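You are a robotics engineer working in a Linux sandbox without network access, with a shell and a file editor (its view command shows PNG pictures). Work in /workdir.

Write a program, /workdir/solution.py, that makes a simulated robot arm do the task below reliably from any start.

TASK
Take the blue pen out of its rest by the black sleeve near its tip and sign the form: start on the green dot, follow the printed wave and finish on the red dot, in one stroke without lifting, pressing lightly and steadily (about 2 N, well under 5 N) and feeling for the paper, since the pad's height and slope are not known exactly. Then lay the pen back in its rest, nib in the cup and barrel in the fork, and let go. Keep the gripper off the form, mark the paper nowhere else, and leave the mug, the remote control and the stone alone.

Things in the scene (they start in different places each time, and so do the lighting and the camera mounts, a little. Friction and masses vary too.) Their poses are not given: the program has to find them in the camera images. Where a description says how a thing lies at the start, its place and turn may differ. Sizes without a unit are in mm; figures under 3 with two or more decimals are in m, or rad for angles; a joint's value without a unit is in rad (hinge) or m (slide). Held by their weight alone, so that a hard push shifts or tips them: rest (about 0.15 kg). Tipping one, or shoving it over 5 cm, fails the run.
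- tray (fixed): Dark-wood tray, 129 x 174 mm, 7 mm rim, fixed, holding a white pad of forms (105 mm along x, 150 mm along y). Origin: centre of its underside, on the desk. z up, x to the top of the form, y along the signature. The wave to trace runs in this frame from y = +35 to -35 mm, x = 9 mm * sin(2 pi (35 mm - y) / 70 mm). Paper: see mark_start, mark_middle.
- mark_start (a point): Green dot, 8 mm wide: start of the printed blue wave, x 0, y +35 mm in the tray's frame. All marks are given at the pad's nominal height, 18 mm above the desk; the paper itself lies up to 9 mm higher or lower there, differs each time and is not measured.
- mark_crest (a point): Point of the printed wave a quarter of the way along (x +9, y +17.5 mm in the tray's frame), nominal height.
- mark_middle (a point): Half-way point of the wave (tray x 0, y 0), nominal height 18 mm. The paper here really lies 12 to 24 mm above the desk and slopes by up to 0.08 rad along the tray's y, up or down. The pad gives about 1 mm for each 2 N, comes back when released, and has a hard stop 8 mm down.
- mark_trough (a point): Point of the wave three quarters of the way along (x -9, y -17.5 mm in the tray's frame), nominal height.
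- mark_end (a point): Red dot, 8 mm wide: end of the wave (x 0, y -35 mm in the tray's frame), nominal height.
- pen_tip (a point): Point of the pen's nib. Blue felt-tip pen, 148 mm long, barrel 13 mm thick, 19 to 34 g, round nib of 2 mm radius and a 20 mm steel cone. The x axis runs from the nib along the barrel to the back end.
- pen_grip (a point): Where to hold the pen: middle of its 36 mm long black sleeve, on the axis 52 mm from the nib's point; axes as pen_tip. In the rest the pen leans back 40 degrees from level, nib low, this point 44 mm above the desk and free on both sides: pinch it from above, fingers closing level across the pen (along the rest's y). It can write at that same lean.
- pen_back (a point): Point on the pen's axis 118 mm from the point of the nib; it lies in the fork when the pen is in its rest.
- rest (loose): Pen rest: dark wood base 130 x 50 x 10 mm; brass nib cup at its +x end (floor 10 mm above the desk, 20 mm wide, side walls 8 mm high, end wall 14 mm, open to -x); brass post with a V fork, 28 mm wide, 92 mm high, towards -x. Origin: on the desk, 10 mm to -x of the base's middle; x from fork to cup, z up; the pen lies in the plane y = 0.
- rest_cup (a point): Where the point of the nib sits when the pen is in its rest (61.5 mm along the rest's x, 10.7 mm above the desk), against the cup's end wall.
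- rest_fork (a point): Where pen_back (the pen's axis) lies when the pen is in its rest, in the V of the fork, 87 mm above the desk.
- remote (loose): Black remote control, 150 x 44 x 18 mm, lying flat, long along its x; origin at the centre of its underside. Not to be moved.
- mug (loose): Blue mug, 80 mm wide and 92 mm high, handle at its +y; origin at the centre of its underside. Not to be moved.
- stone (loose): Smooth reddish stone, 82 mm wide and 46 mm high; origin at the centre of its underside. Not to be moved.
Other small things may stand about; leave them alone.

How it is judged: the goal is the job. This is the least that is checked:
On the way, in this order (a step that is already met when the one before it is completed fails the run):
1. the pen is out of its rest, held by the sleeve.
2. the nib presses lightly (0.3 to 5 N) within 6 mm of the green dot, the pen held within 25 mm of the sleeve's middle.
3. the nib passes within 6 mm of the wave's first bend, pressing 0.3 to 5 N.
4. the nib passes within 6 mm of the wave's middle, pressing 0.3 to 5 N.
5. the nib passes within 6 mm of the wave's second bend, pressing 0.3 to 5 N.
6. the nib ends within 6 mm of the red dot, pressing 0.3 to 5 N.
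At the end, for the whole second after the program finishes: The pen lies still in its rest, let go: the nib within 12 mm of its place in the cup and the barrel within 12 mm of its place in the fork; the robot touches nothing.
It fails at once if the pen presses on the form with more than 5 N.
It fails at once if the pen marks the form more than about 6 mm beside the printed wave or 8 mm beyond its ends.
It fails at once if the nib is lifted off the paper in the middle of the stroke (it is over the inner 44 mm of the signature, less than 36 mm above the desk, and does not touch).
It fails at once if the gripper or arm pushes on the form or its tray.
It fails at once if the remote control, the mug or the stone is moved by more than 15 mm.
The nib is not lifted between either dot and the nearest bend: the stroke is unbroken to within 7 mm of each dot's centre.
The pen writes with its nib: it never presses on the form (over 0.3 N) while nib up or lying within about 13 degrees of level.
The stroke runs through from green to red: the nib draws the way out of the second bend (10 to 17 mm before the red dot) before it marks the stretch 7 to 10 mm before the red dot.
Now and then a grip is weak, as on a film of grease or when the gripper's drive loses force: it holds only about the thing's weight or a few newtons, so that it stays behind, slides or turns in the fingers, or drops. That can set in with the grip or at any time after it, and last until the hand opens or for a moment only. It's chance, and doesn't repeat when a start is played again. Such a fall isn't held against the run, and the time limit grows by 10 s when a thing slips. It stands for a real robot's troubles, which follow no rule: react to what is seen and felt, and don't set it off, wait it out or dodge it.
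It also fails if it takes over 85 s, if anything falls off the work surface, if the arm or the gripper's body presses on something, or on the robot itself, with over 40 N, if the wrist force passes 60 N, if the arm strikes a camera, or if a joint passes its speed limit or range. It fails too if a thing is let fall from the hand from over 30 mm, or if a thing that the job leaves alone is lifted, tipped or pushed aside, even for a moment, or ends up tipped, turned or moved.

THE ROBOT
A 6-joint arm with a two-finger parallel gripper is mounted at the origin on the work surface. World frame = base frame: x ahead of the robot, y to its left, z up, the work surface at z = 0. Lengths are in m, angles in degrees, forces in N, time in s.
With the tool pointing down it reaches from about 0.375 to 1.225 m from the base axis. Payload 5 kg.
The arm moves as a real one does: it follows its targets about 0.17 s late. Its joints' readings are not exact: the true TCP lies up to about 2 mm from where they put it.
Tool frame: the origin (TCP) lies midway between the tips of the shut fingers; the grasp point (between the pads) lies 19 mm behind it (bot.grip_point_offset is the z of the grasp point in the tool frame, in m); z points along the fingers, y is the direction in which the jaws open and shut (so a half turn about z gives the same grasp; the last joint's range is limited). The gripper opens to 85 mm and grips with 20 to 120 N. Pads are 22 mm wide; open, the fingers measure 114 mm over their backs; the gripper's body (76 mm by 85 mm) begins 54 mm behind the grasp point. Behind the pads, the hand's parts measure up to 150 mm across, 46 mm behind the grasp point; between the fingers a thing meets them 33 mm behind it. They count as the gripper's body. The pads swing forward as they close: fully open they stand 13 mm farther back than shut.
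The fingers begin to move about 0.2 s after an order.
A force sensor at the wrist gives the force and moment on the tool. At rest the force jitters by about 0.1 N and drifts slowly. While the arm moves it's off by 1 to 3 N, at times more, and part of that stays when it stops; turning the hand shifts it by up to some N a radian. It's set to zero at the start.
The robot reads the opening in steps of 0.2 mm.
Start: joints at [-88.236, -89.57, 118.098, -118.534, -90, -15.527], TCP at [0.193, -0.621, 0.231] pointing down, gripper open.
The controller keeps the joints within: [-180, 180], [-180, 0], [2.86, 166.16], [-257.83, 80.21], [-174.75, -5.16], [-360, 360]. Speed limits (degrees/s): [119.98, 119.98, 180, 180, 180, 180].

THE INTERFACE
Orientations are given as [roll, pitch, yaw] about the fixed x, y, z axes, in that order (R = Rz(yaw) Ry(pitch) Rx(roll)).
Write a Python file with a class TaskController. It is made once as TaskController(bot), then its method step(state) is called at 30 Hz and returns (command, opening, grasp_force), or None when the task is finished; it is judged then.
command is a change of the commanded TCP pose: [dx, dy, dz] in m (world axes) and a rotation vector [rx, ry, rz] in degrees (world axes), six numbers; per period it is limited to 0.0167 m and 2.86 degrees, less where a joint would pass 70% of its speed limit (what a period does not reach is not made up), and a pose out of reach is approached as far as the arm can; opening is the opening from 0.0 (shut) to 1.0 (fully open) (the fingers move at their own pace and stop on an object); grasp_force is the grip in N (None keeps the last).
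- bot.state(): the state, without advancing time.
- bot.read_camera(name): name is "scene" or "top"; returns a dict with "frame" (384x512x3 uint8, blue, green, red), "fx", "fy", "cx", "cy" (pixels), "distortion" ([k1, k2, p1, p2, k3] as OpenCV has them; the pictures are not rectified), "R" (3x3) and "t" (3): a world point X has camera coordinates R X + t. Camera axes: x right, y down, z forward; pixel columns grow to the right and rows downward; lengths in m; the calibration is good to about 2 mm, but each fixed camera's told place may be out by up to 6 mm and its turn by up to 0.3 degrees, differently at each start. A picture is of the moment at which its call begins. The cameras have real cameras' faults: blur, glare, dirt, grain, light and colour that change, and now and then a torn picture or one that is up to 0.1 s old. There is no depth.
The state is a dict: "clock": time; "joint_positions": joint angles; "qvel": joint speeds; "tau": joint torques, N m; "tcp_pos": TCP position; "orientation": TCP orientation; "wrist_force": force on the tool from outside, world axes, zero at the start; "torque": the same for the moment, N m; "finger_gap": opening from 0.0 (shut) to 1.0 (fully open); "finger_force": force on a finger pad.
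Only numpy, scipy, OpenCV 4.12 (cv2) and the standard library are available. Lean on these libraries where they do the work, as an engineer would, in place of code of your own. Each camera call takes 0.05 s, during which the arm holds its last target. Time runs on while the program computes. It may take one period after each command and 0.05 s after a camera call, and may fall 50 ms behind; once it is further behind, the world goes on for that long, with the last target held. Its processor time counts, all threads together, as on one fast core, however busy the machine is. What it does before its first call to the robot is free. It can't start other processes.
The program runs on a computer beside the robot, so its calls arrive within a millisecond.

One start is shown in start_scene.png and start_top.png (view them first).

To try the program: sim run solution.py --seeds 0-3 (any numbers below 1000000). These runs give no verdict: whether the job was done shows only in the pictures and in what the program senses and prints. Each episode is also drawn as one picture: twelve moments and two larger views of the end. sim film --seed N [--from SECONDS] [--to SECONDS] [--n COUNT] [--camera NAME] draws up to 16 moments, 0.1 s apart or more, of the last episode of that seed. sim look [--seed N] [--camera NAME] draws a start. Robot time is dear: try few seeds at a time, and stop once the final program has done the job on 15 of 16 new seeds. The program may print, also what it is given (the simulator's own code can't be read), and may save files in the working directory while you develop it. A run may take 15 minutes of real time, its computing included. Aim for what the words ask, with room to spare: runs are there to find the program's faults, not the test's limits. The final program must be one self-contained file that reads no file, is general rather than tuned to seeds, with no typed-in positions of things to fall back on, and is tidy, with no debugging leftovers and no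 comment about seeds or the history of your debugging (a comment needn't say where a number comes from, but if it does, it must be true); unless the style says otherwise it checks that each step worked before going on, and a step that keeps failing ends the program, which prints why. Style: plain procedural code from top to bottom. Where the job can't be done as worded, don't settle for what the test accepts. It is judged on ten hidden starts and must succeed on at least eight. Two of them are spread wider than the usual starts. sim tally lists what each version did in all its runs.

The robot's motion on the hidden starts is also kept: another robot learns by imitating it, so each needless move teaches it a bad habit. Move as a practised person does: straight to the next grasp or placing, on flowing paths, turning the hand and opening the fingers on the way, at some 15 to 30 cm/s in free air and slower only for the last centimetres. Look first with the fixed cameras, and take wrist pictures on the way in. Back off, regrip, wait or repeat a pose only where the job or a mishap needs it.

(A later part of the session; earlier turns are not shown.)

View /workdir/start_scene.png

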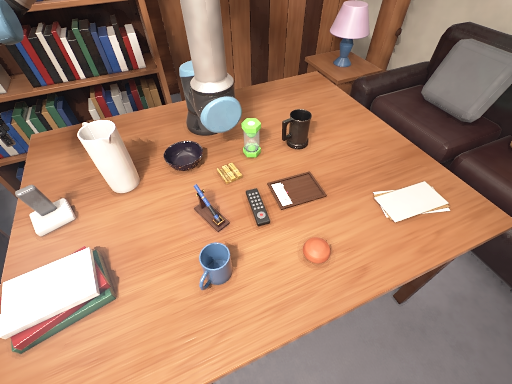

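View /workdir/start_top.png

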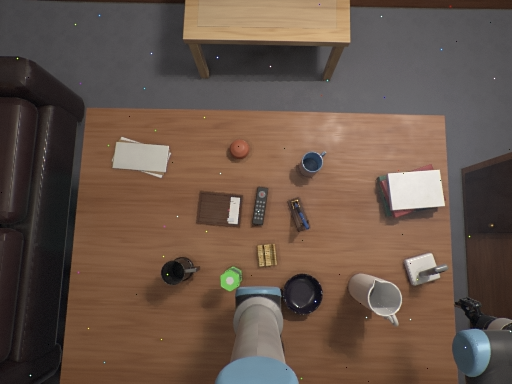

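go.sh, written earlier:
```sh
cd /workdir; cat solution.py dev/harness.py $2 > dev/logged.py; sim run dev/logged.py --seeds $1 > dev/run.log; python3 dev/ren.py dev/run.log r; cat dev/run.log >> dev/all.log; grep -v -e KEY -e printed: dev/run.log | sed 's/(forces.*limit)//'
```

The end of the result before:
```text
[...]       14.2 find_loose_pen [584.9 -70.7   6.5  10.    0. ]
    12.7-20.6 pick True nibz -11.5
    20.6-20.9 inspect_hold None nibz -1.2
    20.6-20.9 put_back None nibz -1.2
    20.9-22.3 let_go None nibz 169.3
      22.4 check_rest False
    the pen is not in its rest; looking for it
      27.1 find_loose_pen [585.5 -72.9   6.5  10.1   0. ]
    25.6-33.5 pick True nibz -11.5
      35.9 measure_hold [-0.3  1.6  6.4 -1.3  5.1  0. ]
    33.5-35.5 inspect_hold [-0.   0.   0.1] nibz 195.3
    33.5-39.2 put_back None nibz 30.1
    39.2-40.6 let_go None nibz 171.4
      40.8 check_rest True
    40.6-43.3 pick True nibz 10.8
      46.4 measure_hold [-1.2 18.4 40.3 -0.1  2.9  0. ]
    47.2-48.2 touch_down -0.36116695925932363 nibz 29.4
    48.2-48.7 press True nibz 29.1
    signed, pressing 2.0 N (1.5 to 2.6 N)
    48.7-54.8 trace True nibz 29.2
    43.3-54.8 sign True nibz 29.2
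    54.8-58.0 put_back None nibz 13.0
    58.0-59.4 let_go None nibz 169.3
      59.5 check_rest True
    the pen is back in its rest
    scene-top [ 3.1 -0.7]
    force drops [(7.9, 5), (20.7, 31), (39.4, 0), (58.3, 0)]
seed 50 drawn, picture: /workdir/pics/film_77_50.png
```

```bash
cd /workdir; cat > dev/inj2.py <<'E'

_sign=sign; _first=[1]
def sign():
    if not _first: return (yield from _sign())
    _first.pop()
    # turn the pen nib-up in the fingers: pitch the hand with a slack grip while the nib stands in the cup
    F=arm['frame']; g=arm['position']+.0187*UP; arm['opening']=12.8*MM; yield from wait(.5)
    for a in np.linspace(0,1.1,70):
        H=F@turn(0,a); yield from command(g-.0187*H[:,2],H)
    arm['opening']=0; yield from wait(.6)
    yield from move([arm['position']+.12*UP]); return False
E
bash dev/go.sh 10 dev/inj2.py | grep -v camera_error; sim film --seed 10 --from 11 --to 24 --n 12
```

```text
seed 10: ran (52.61 s, 3.67 s of it while the program computed)
  peaks : {'wrist_N': 5.92, 'joint_speed': 0.48}
    0.0-6.3 pick True nibz 10.7
    the signing was broken off
      12.9 measure_hold [ -3.3  16.6 -21.8   1.1   3.6   0. ]
    10.6-12.6 inspect_hold [-0.   0.  -0.4] nibz 195.2
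      12.9 clear_spot [ 284. -396.    0.]
    12.6-15.2 lay_down None nibz -3.6
    10.6-15.2 put_back None nibz -3.6
    15.2-16.6 let_go None nibz 170.6
      16.8 check_rest False
    the pen is not in its rest; looking for it
      21.0 find_loose_pen [ 307.2 -384.8    6.5   21.6    0. ]
    19.2-26.2 pick True nibz -11.5
      28.5 measure_hold [4.  1.1 5.7 0.4 3.3 0. ]
    26.2-28.2 inspect_hold [0.  0.  0.1] nibz 195.3
    26.2-30.9 put_back None nibz 33.0
    30.9-32.4 let_go None nibz 171.7
      32.5 check_rest True
    32.4-35.0 pick True nibz 10.7
      38.1 measure_hold [ 2.3 16.6 40.8  0.4  4.8  0. ]
      38.1 aim [556.5 179.3   0. ]
    38.9-39.9 touch_down -0.15502311985428813 nibz 29.4
    39.9-40.4 press True nibz 29.1
    signed, pressing 2.0 N (1.4 to 2.6 N)
    40.4-46.5 trace True nibz 29.1
    35.0-46.5 sign True nibz 29.1
    46.5-49.8 put_back None nibz 13.0
    49.8-51.1 let_go None nibz 169.2
      51.2 check_rest True
    the pen is back in its rest
    scene-top [-1.3  1. ]
    force drops [(6.5, 7), (15.4, 0), (31.1, 0), (50.0, 0)]
seed 10 drawn, picture: /workdir/pics/film_78_10.png
1 run
picture: /workdir/pics/part_0_10.png
```

View /workdir/pics/part_0_10.png

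```bash
cd /workdir; sed -n 1,90p solution.py; echo ......; sed -n '/^# -* finding things/,$p' solution.py | head -c 24000
```

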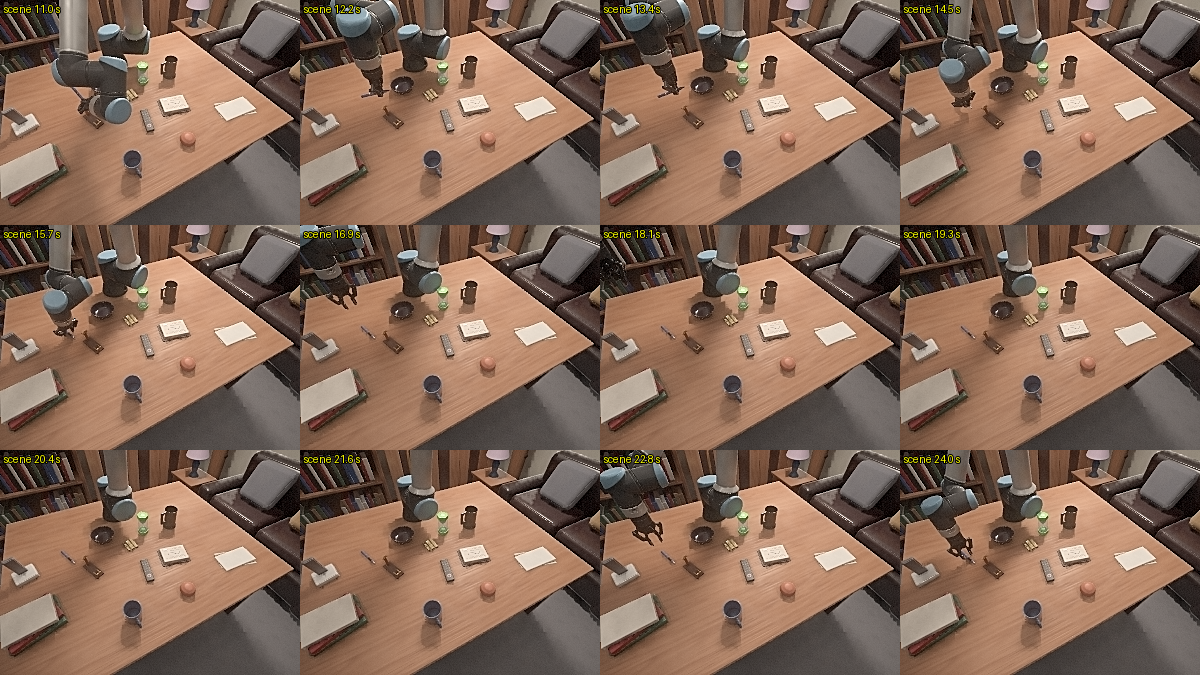

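```text
"""Take the pen from its rest, trace the wave on the form at about 2 N, and lay the pen back.

The tray, the rest and the pen are found by fitting simple 3-D models to the fixed cameras'
pictures. The cameras' placement error is removed by finding the arm's own wrist in the same
pictures. The paper is found and followed with the wrist force sensor. The sequence is in job().
"""
from collections import deque

import cv2
import numpy as np
from scipy.interpolate import BSpline
from scipy.spatial.transform import Rotation

cv2.setNumThreads(1)

MM = 1e-3
PERIOD = 1 / 30
UP = np.array([0.0, 0.0, 1.0])

# The pen's frame has its origin in the middle of the sleeve and x towards the nib. The hand's
# frame has its origin at the TCP, z towards the wrist and y along the jaws' travel. A "hold" is
# the pen's pose in the hand's frame: (x, z, lean).
HAND_TO_TOOL = np.diag([1.0, -1.0, -1.0])
PEN_LENGTH = 148 * MM
PEN_RADIUS = 6.5 * MM
SLEEVE = 52 * MM                          # from the nib to the middle of the sleeve
LEAN = np.radians(40)                     # of the pen in its rest
SEAT = np.array([21.7, 0, 44.1]) * MM     # the sleeve's place in the rest's frame
GOOD_HOLD = np.array([0, 18.7 * MM, LEAN])
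SLIP_ANGLE = np.radians(3)
SLIP_SHIFT = 7 * MM

FULL_OPENING = 85 * MM
OPENING = 36 * MM
GRIP_FORCE = 60
LIGHT_GRIP = 20                           # lets the pen pivot between the pads
WRITING_FORCE = 2.0
MAX_FORCE = 6.0                           # a reading too high to be sensor noise
TRAVEL_SPEED = 0.27
TURNING_SPEED = 0.85                      # rad/s, averaged over a move
WRITING_SPEED = 14 * MM
FEELING_SPEED = 4.5 * MM
GIVE = 1.3 * MM                           # speed at which the nib rises for each newton too much
STEEPEST_SLOPE = 0.08
CLEAR_HEIGHT = 0.33                       # above whatever stands about on the desk
CARRY_HEIGHT = 0.14
HANGING_HEIGHT = 0.21                     # a pen hanging from the fingers clears the fork
ABOVE_PAPER = 33 * MM                     # the nib feels for the paper from here ...
LOWEST_PAPER = 6 * MM                     # ... down to here
ATTEMPTS = 5
EASING = np.hanning(14)[1:-1] / 6.5       # smooths each change of speed over 0.4 s

# Grid on which the desk is searched.
PLAN_CORNER = np.array([0.12, -0.68])
PLAN_CELL = 4 * MM
PLAN_SIZE = (240, 340)
PLAN_MARGIN = 30

POSE_STEPS = [0.2 * MM, 0.2 * MM, 0.003]  # fitting steps for two lengths and an angle

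arm = {}    # the robot, its latest state and its commanded pose
site = {}   # what has been found out about the cameras and the things


class Failure(Exception):
    """The job cannot go on."""


def turn(yaw, pitch=0.0):
    return Rotation.from_euler("ZY", [yaw, pitch]).as_matrix()


def on_desk(p):
    return np.array([p[0], p[1], 0.0])


def arc_lengths(curve):
    return np.r_[0, np.cumsum(np.linalg.norm(np.diff(curve, axis=0), axis=1))]


def hand_frame(state):
    return Rotation.from_euler("xyz", state["orientation"], degrees=True).as_matrix() @ HAND_TO_TOOL


# ---------------------------------------------------------------- cameras

def look(name, careful=True):
    """A camera's view. A careful one is the median of three pictures, against grain and tears."""
    shot = arm["bot"].read_camera(name)
    image = shot["frame"]
......
# ---------------------------------------------------------------- finding things

def blueness(colour):
    return (colour[..., 0] - colour[..., 2]) / (colour[..., 0] + colour[..., 2] + 40)


def shows_pen(view, result, needed=0.55):
    """Whether a fit explains enough and has found a barrel much bluer than the desk."""
    _, explained, colours = result
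    desk = np.median(view["image"][140:260:6, 140:380:6], axis=(0, 1))
    return explained > needed and blueness(colours["barrel"]) > blueness(desk) + 0.22


def pen_merit(result):
    return result[1] + blueness(result[2]["barrel"])


def best_fit(view, shape_of, guesses, steps, merit=lambda result: result[1]):
    """The best of several fits, started at each guess and a little before and behind it."""
    results = []
    for guess in guesses:
        ahead = np.r_[np.cos(guess[2]), np.sin(guess[2]), np.zeros(len(guess) - 2)]
        results += [fit([view], shape_of, guess + d * MM * ahead, steps) for d in (-7, 0, 7)]
    return max(results, key=merit)


def find_rest(scene, top):
    """The rest's (x, y, yaw) as the scene camera has it, and the shift that makes the top camera agree."""
    candidates = [fit([top, scene], rest_shape, place - turn(place[2]) @ on_desk(SEAT), POSE_STEPS, rounds=2)
                  for place in search_pen([scene, top], SEAT[2] - SLEEVE * np.sin(LEAN), LEAN)]
    for guess, _, _ in sorted(candidates, key=lambda result: -result[1]):
        result = best_fit(scene, rest_shape, [guess], POSE_STEPS)
        if shows_pen(scene, result):
            oblique = result[0]
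            above = best_fit(top, rest_shape, [guess, oblique], POSE_STEPS)[0]
            return np.r_[oblique[:2], (oblique[2] + above[2]) / 2], on_desk(oblique - above)
    raise Failure("the pen was not found in its rest")


def paper_shows(view, place):
    """Whether the middle of the tray is paler than the desk around it."""
    spots = np.array([[(x, y, 15) for y in range(-25, 26, 5)] for x in (-95, 95, -15, 15)]) * MM
    blue = sample(view, view["image"][..., 0], spots @ turn(place[2]).T + on_desk(place))
    return np.median(blue[2:]) > min(1.15 * np.median(blue[:2]), 245)


def find_form(scene, top):
    """The form's centre according to each camera, and its yaw."""
    place = search_tray(top)
    if not (paper_shows(top, place) or paper_shows(scene, place)):
        raise Failure("there is no paper to sign: the tray shows bare wood where the wave should be")
    pad = [24 * MM, 0, 0.5 * MM]
    above = fit([top], lambda p: tray_shape([*p, *pad]), place, POSE_STEPS)[0]
    # Seen obliquely, a higher pad looks like a farther one; the view from above decides between them.
    oblique, explained, colours = best_fit(
        scene, tray_shape, [np.r_[above, pad]], POSE_STEPS + [0.3 * MM, 0.004, 0.1 * MM],
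        merit=lambda result: result[1] - (np.linalg.norm(result[0][:2] - above[:2]) / (40 * MM)) ** 2)
    above = fit([top], lambda p: tray_shape([*p, *oblique[3:]]), above, POSE_STEPS)[0]
    if explained < 0.7 or np.linalg.norm(oblique[:2] - above[:2]) > 12 * MM:
        raise Failure("the cameras do not agree on where the form is")
    dots_swapped = (colours["green"] - colours["red"]) @ [0, 1, -1] < -30
    return {"scene": on_desk(oblique), "top": on_desk(above), "yaw": (oblique[2] + above[2]) / 2 + np.pi * dots_swapped}


def survey():
    """Find the rest and the form, with fresh pictures if that fails."""
    for tries_left in (2, 1, 0):
        scene, top = look("scene"), look("top")
        try:
            rest, top_shift = find_rest(scene, top)
            top["eye"] += top_shift
            site.update(rest=rest, form=find_form(scene, top), eye=scene["eye"], top=top,
                        top_shift=top_shift, error=top_shift / 2)
            return
        except Failure:
            if not tries_left:
                raise


def pen_in_rest():
    """The pen's pose (x, y, z, yaw, lean) when it lies in the rest, as the scene camera has it."""
    rest = site["rest"]
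    return np.r_[on_desk(rest) + turn(rest[2]) @ SEAT, rest[2], LEAN]


def check_rest():
    """Whether the pen lies in its rest. Notes where the rest stands now."""
    view = look("scene")
    result = fit([view], rest_shape, site["rest"], POSE_STEPS)
    if not shows_pen(view, result):
        return False
    site["rest"] = result[0]
    return True


def find_loose_pen():
    """The pose (x, y, z, yaw, lean) of a pen that lies anywhere on the desk or on a thing."""
    top, scene = look("top"), look("scene")
    top["eye"] += site["top_shift"]
    results = []
    for height, lean in ((PEN_RADIUS, 0), (26 * MM, 0), (5 * MM, 0.25), (11 * MM, LEAN)):
        for x, y, yaw in search_pen([top, scene], height, lean)[:2]:
            guess = [x, y, height + SLEEVE * np.sin(lean), yaw, lean]
            results.append(fit([top, scene], pen_shape, guess, [0.2 * MM] * 3 + [0.003] * 2))
    results = [result for result in results if shows_pen(scene, result, 0.35)]
    if not results:
        raise Failure("the pen was lost and cannot be seen")
    pen = max(results, key=pen_merit)[0]
    if pen[2] < 2 * PEN_RADIUS and abs(pen[4]) < 0.15:
        x, y, yaw = fit([scene], lambda p: pen_shape([*p[:2], PEN_RADIUS, p[2], 0]), pen[[0, 1, 3]], POSE_STEPS)[0]
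        return np.array([x, y, PEN_RADIUS, yaw, 0])
    return pen


def camera_error(view):
    """The level offset between where the scene camera sees the wrist and where the joints put it."""
    state = arm["bot"].state()
    wrist = placed(WRIST, state["tcp_pos"], hand_frame(state))
    error, explained, _ = fit([view], lambda p: placed(wrist, on_desk(p), np.eye(3)), site["error"][:2], [0.3 * MM] * 2)
    if explained < 0.4 or np.linalg.norm(error - site["error"][:2]) > 14 * MM:
        print("the wrist was not seen clearly; keeping the camera correction")
        return site["error"]
    return on_desk(error)


def search_hold(view, origin, frame):
    """The hold that best puts the barrel, and nothing beyond it, on blue pixels."""
    stations = SLEEVE - np.array([26, 30, 114, 124, 134, 143, 14, 42, 155]) * MM
    weights = np.array([1, 1, 1, 1, 1, 1, -0.5, -0.5, -1])
    holds = np.array([GOOD_HOLD + [x * MM, z * MM, np.radians(a)]
                      for x in range(-20, 21, 4) for z in range(-32, 13, 4) for a in range(-138, 31, 3)])
    x, z, lean = holds.T[:, :, None]
    spots = np.dstack([x + stations * np.cos(lean), 0 * x * stations, z - stations * np.sin(lean)])
    blue = blueness(cv2.GaussianBlur(view["image"], (0, 0), 0.8)).clip(0)
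    return holds[np.argmax(sample(view, blue, spots @ frame.T + origin) @ weights)]


def measure_hold(view):
    """The pen's pose in a hand that stands side-on to the scene camera, and the camera's error there."""
    state = arm["bot"].state()
    tcp, frame, error = state["tcp_pos"], hand_frame(state), camera_error(view)
    results = [fit([view], lambda p: placed(held_shape(p) + WRIST, tcp + on_desk(p[3:]), frame),
                   np.r_[guess, error[:2]], POSE_STEPS + [0.3 * MM] * 2, rounds=6)
               for guess in (GOOD_HOLD, search_hold(view, tcp + error, frame))]
    best = max(results, key=pen_merit)[0]
    return best[:3], on_desk(best[3:])


def pen_has_turned(view, hold, error):
    """A quick check of the pen's lean in the hand against the one measured before."""
    state = arm["bot"].state()
    origin, frame = state["tcp_pos"] + error, hand_frame(state)
    now = fit([view], lambda p: placed(held_shape(p), origin, frame), hold, POSE_STEPS, rounds=4)[0]
    return abs(now[2] - hold[2]) > SLIP_ANGLE


def nib_in_hand(hold):
    return np.array([hold[0], 0, hold[1]]) + turn(0, hold[2]) @ [SLEEVE, 0, 0]


def clear_spot():
    """A bare place on the desk, near the rest and within easy reach."""
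    plan = plan_view(site["top"], cv2.medianBlur(site["top"]["image"], 5), 0)
    bare = cv2.Canny(plan.astype(np.uint8), 40, 80) == 0
    room = cv2.distanceTransform(bare.astype(np.uint8), cv2.DIST_L2, 5) * PLAN_CELL
    spots = PLAN_CORNER + np.dstack(np.indices(room.shape)[::-1]) * PLAN_CELL
    detour = np.linalg.norm(spots - site["rest"][:2], axis=2)
    usable = (detour < 0.35) & (abs(np.linalg.norm(spots, axis=2) - 0.65) < 0.17)
    return on_desk(spots[usable][np.argmax((np.minimum(room, 0.12) - 0.05 * detour)[usable])])


# ---------------------------------------------------------------- moving and feeling
# These are generators: each value they yield is one period's command.

def command(position, frame=None):
    frame = arm["frame"] if frame is None else frame
    change = np.r_[position - arm["position"], Rotation.from_matrix(frame @ arm["frame"].T).as_rotvec(degrees=True)]
    arm.update(position=np.array(position), frame=frame)
    yield change, arm["opening"] / FULL_OPENING, arm["grip"]


def wait(seconds, until=lambda: False):
    for _ in range(round(seconds / PERIOD)):
        if until():
            break
        yield from command(arm["position"])


def settle():
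    yield from wait(0.6, lambda: np.linalg.norm(arm["state"]["tcp_pos"] - arm["position"]) < 1 * MM)


def move(points, frame=None, speed=TRAVEL_SPEED, creep=0.0, until=lambda: False):
    """Follow a smooth curve, guided by the points, to the last of them, turning the hand on the way.

    The last `creep` metres are gone slowly. Returns False if `until` cut the move short.
    """
    points = np.array([arm["position"], *points])
    degree = min(3, len(points) - 1)
    knots = np.pad(np.linspace(0, 1, len(points) - degree + 1), degree, mode="edge")
    curve = BSpline(knots, points, degree)(np.linspace(0, 1, 200))
    along = arc_lengths(curve)
    start = arm["frame"]
    twist = Rotation.from_matrix((start if frame is None else frame) @ start.T).as_rotvec()

    creep = min(creep, along[-1])
    fast = int(max((along[-1] - creep) / speed, np.linalg.norm(twist) / TURNING_SPEED) / PERIOD) + 1
    slow = int(creep / (25 * MM) / PERIOD) + 1
    strides = np.convolve([(along[-1] - creep) / fast] * fast + [creep / slow] * slow, EASING)
    turned = np.cumsum(np.convolve(np.r_[np.hanning(fast + 2)[1:-1] ** 0.5, np.zeros(slow)], EASING))
    for distance, share in zip(np.cumsum(strides), turned / turned[-1]):
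        if until():
            return False
        position = np.array([np.interp(distance, along, axis) for axis in curve.T])
        yield from command(position, Rotation.from_rotvec(share * twist).as_matrix() @ start)
    return True


def back_off(distance):
    """Take the load off at once after a bump, and rise a little."""
    yield from command(arm["state"]["tcp_pos"])
    yield from move([arm["position"] + distance * UP])


def arch(target, height):
    """Guide points that rise straight up to a height, cross over and come straight down on the target."""
    here = arm["position"]
    first, last = (on_desk(p) + max(height, p[2]) * UP for p in (here, target))
    return [(here + first) / 2, first, last, (last + target) / 2, target]


def gripping():
    """Whether something as thick as the pen is between the fingers."""
    return 7 * MM < arm["state"]["finger_gap"] * FULL_OPENING < 17 * MM


def grip_failing():
    return not gripping() or arm["state"]["finger_force"] < GRIP_FORCE / 2


def unloaded_force():
    """The sensor's upward reading over the last second or so, before any fresh contact."""
    return np.median(list(arm["forces"])[:-8])


def bumped(limit=2.5):
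    """Whether something pushes up on the tool. The sensor is noisier at speed."""
    return arm["forces"][-1] - unloaded_force() > limit + 12 * arm["speed"]


# ---------------------------------------------------------------- the steps of the job

def side_on(place):
    """The hand's yaw at which the scene camera sees both ends of the held pen."""
    x, y, _ = site["eye"] - place
    return np.arctan2(y, x) + np.radians(65)


def pick(pen, in_rest):
    """Pinch the pen by its sleeve. Returns whether the grip is sound."""
    frame = turn(pen[3], np.clip(pen[4] - LEAN, -0.1, 0.1))
    depth = min(3.5 * MM + SLEEVE * abs(np.sin(pen[4])) * 0.6, GOOD_HOLD[1])    # keeps the fingertips off the ground
    target = pen[:3] - depth * frame[:, 2]
    above = target - site["error"] + 25 * MM * UP
    here = arm["position"]
    arm["opening"] = OPENING
    if np.linalg.norm(on_desk(above - here)) > 0.15:
        way = [on_desk(here + k * (above - here)) + CLEAR_HEIGHT * UP for k in (0.1, 0.6)] + [above + 0.2 * UP, above]
    else:
        way = [above + 0.1 * UP, above]
    yield from move(way, frame)
    yield from settle()

    error = camera_error(look("scene"))
    if in_rest:
        site["error"] = error
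    target = target - error
    if not (yield from move([target + 12 * MM * UP, target], speed=0.08 if in_rest else 0.015, until=bumped)):
        yield from back_off(1 * MM)
    arm.update(opening=0, grip=GRIP_FORCE)
    yield from wait(1.2, lambda: not grip_failing())
    yield from wait(0.1)
    return not grip_failing()


def touch_down(nib, hold, error):
    """Lower the nib until it meets the paper. Returns the unloaded force, or None if the pen slips."""
    next_look = 26 * MM
    while arm["forces"][-1] - unloaded_force() < 0.9:
        height = arm["state"]["tcp_pos"][2] + nib[2]
        if grip_failing():
            return None
        if height < LOWEST_PAPER:
            site["trouble"] = "no paper was felt under the green dot"
            return None
        if height < next_look:
            # A weakly held pen turns away from the paper before it can be felt.
            next_look = height - 2.5 * MM
            if all(pen_has_turned(look("scene", careful), hold, error) for careful in (False, True)):
                return None
        yield from command(arm["position"] - FEELING_SPEED * PERIOD * UP)
    return unloaded_force()


def press(unloaded):
    """Build up the writing force. Returns False if the pen gives way instead."""
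    touched = arm["state"]["tcp_pos"][2]
    yield from command(on_desk(arm["position"]) + touched * UP)
    for _ in range(round(8 / PERIOD)):
        force = arm["forces"][-1] - unloaded
        if np.mean(list(arm["forces"])[-5:]) - unloaded > 0.9 * WRITING_FORCE:
            return True
        if force < 0.4:
            touched = arm["position"][2]
        if touched - arm["position"][2] > 2.2 * MM or grip_failing():
            break
        yield from command(arm["position"] + GIVE * (force - 1.15 * WRITING_FORCE) * PERIOD * UP)
    return False


def trace(path, unloaded):
    """Lead the TCP along a path while its height keeps the writing force. Returns whether it got through."""
    along = arc_lengths(path)
    first_height = height = arm["position"][2]
    distance = speed = slope = 0.0
    forces = []
    for _ in range(round(20 / PERIOD)):
        forces.append(arm["forces"][-1] - unloaded)
        if forces[-1] > MAX_FORCE:
            site["trouble"] = f"the nib pressed too hard ({forces[-1]:.1f} N)"
            break
        # Sinking faster than any slope explains means that the pen yields in the fingers: press less.
        yielded = first_height - height - STEEPEST_SLOPE * distance - 0.8 * MM
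        if yielded > 4 * MM or not gripping() or max(forces[-10:]) < 0.3:
            break
        excess = forces[-1] - WRITING_FORCE * np.interp(yielded, [0, 1.5 * MM], [1, 0.45])

        speed += 0.25 * (WRITING_SPEED * np.clip(2.5 - 1.5 * abs(excess), 0, 1) - speed)
        distance += speed * PERIOD
        if distance > along[-1] + 0.25 * WRITING_SPEED:    # the arm has caught up with the path's end
            print(f"signed, pressing {np.mean(forces):.1f} N ({min(forces):.1f} to {max(forces):.1f} N)")
            return True
        if distance < along[-1]:
            slope = np.clip(slope + 4 * excess * speed * PERIOD, -STEEPEST_SLOPE, STEEPEST_SLOPE)
            height += slope * speed * PERIOD
        height += GIVE * excess * PERIOD
        x, y = (np.interp(distance, along, axis) for axis in path.T[:2])
        yield from command(np.array([x, y, height + 0.08 * MM * excess]))
    return False


def aim(hold, error):
    """Where the form's centre lies for the nib, from how the scene camera sees the two now."""
    state = arm["bot"].state()
    frame = hand_frame(state)
    nib = state["tcp_pos"] + frame @ nib_in_hand(GOOD_HOLD)
    ray = state["tcp_pos"] + error + frame @ nib_in_hand(hold) - site["eye"]
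    seen = site["eye"] + ray * (nib[2] - site["eye"][2]) / ray[2]
    centre = site["form"]["scene"] - (seen - nib)
    # Along its line of sight the scene camera is less sure, so there the top camera has a say.
    sight = on_desk(ray) / np.linalg.norm(ray[:2])
    return centre + 0.4 * sight * (sight @ (site["form"]["top"] - site["error"] - centre))


def sign():
    """Carry the pen to the form and draw the wave. Returns whether that worked."""
    form = site["form"]
    wave = np.array([(9 * np.sin(2 * np.pi * s), 35 - 70 * s, 0) for s in np.linspace(0, 1, 100)]) * MM
    wave = wave @ turn(form["yaw"]).T
    frame = turn(side_on(form["top"]))
    nib = frame @ nib_in_hand(GOOD_HOLD)
    above = form["top"] - site["error"] + wave[0] + 65 * MM * UP - nib
    if not (yield from move(arch(above, CARRY_HEIGHT), frame, until=grip_failing)):
        return False
    yield from settle()

    hold, error = measure_hold(look("scene"))
    if abs(hold[2] - LEAN) > SLIP_ANGLE or np.linalg.norm((hold - GOOD_HOLD)[:2]) > SLIP_SHIFT:
        return False
    path = aim(hold, error) + wave - nib
    start = path[0] + ABOVE_PAPER * UP
    if not (yield from move([start], speed=0.08, creep=2 * MM, until=grip_failing)):
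        return False
    unloaded = yield from touch_down(nib, hold, error)
    return unloaded is not None and (yield from press(unloaded)) and (yield from trace(path, unloaded))


def inspect_hold():
    """Take a slipped pen high above the rest and see how it lies in the hand. None if it is gone."""
    place = on_desk(pen_in_rest()) + HANGING_HEIGHT * UP
    if not (yield from move(arch(place, place[2]), turn(side_on(place)), until=lambda: not gripping())):
        return None
    yield from settle()
    return measure_hold(look("scene"))[0]


def lay_down(hold):
    """Lay a pen that hangs nib up on the desk: stand its back end there and swing it flat."""
    yaw = site["rest"][2]
    frame = turn(yaw, min(-hold[2], 0.5))
    pivot = frame[:, 2] * GOOD_HOLD[1]
    back = frame @ (nib_in_hand(hold) - turn(0, hold[2]) @ [PEN_LENGTH, 0, 0]) - pivot
    foot = clear_spot() + turn(yaw) @ [-PEN_LENGTH / 2, 0, 6 * MM]
    end = on_desk(foot + turn(yaw) @ [np.linalg.norm(back), 0, 0] - pivot) + 10 * MM * UP
    start = foot - back - pivot + 8 * MM * UP
    start[2] = max(start[2], end[2] + 8 * MM)
    if (yield from move(arch(start, HANGING_HEIGHT), frame, until=lambda: not gripping())):
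        arm["grip"] = LIGHT_GRIP
        yield from move([on_desk(end) + start[2] * UP, end], speed=0.06, until=lambda: bumped(10) or not gripping())


def put_back(slipped):
    """Bring the pen into its rest, or onto the desk if it has turned too far in the hand for that."""
    pen = pen_in_rest()
    seat = pen[:3] - site["error"]

    def at_rest():
        return np.linalg.norm(arm["state"]["tcp_pos"] + GOOD_HOLD[1] * UP - seat) < 20 * MM

    def interrupted():
        return bumped() or not gripping() or (not slipped and grip_failing() and not at_rest())

    slipped = slipped and not at_rest()
    for _ in range(3):
        hold = (yield from inspect_hold()) if slipped else GOOD_HOLD
        if hold is None or not gripping():
            return
        if hold[2] < -0.12:
            yield from lay_down(hold)
            return
        frame = turn(pen[3], LEAN - hold[2])
        # The nib comes down well short of the cup's end wall and only then moves up to it.
        short, seated = (seat - frame @ [hold[0], 0, hold[1]] + turn(pen[3]) @ offset * MM
                         for offset in ([-8, 0, 9], [-1.5, 0, 1.5]))
        way = [seated] if at_rest() else arch(short, CARRY_HEIGHT) + [seated]
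        arrived = yield from move(way, frame, creep=20 * MM, until=interrupted)
        if not arrived and bumped():
            yield from back_off(0.5 * MM)
        if np.linalg.norm(arm["position"] - seated) < 7 * MM:
            return
        slipped = True
    raise Failure("the pen does not go into its rest")


def let_go():
    """Open the fingers and draw the hand back, upright, until the scene camera sees the whole pen."""
    arm["opening"] = OPENING
    yield from wait(1.5, lambda: arm["state"]["finger_gap"] * FULL_OPENING > 22 * MM)
    here, frame = arm["position"], arm["frame"]
    away = on_desk(here - site["eye"])
    end = on_desk(here) + 0.04 * away / np.linalg.norm(away) + 0.19 * UP
    yield from move([here + frame[:, 2] * 0.7 * max(end[2] - here[2], 0), end],
                    turn(np.arctan2(frame[1, 0], frame[0, 0])))


def job():
    home, home_frame = on_desk(arm["position"]) + CLEAR_HEIGHT * UP, arm["frame"]
    survey()
    in_rest, signed = True, False
    for _ in range(ATTEMPTS):
        if in_rest:
            if (yield from pick(pen_in_rest(), True)):
                signed = yield from sign()
                if not signed:
                    print("the signing was broken off")
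                yield from put_back(slipped=not signed)
        else:
            print("the pen is not in its rest; looking for it")
            yield from move(arch(home, CLEAR_HEIGHT), home_frame)
            if (yield from pick(find_loose_pen(), False)):
                yield from put_back(slipped=True)
        yield from let_go()
        in_rest = check_rest()
        if in_rest and "trouble" in site:
            raise Failure(site["trouble"])
        if in_rest and signed:
            print("the pen is back in its rest")
            return
    raise Failure(f"the job was not finished after {ATTEMPTS} grasps")


class TaskController:
    """Runs job() one period at a time."""

    def __init__(self, bot):
        state = bot.state()
        site.clear()
        arm.update(bot=bot, state=state, position=np.array(state["tcp_pos"]), frame=hand_frame(state),
                   opening=FULL_OPENING, grip=GRIP_FORCE, forces=deque([0.0] * 45, maxlen=45))
        self.commands = job()

    def step(self, state):
        arm.update(speed=np.linalg.norm(state["tcp_pos"] - arm["state"]["tcp_pos"]) / PERIOD, state=state)
        arm["forces"].append(state["wrist_force"][2])
        try:
            return next(self.commands, None)
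        except Failure as failure:
            print("stopped:", failure)
            return None
```

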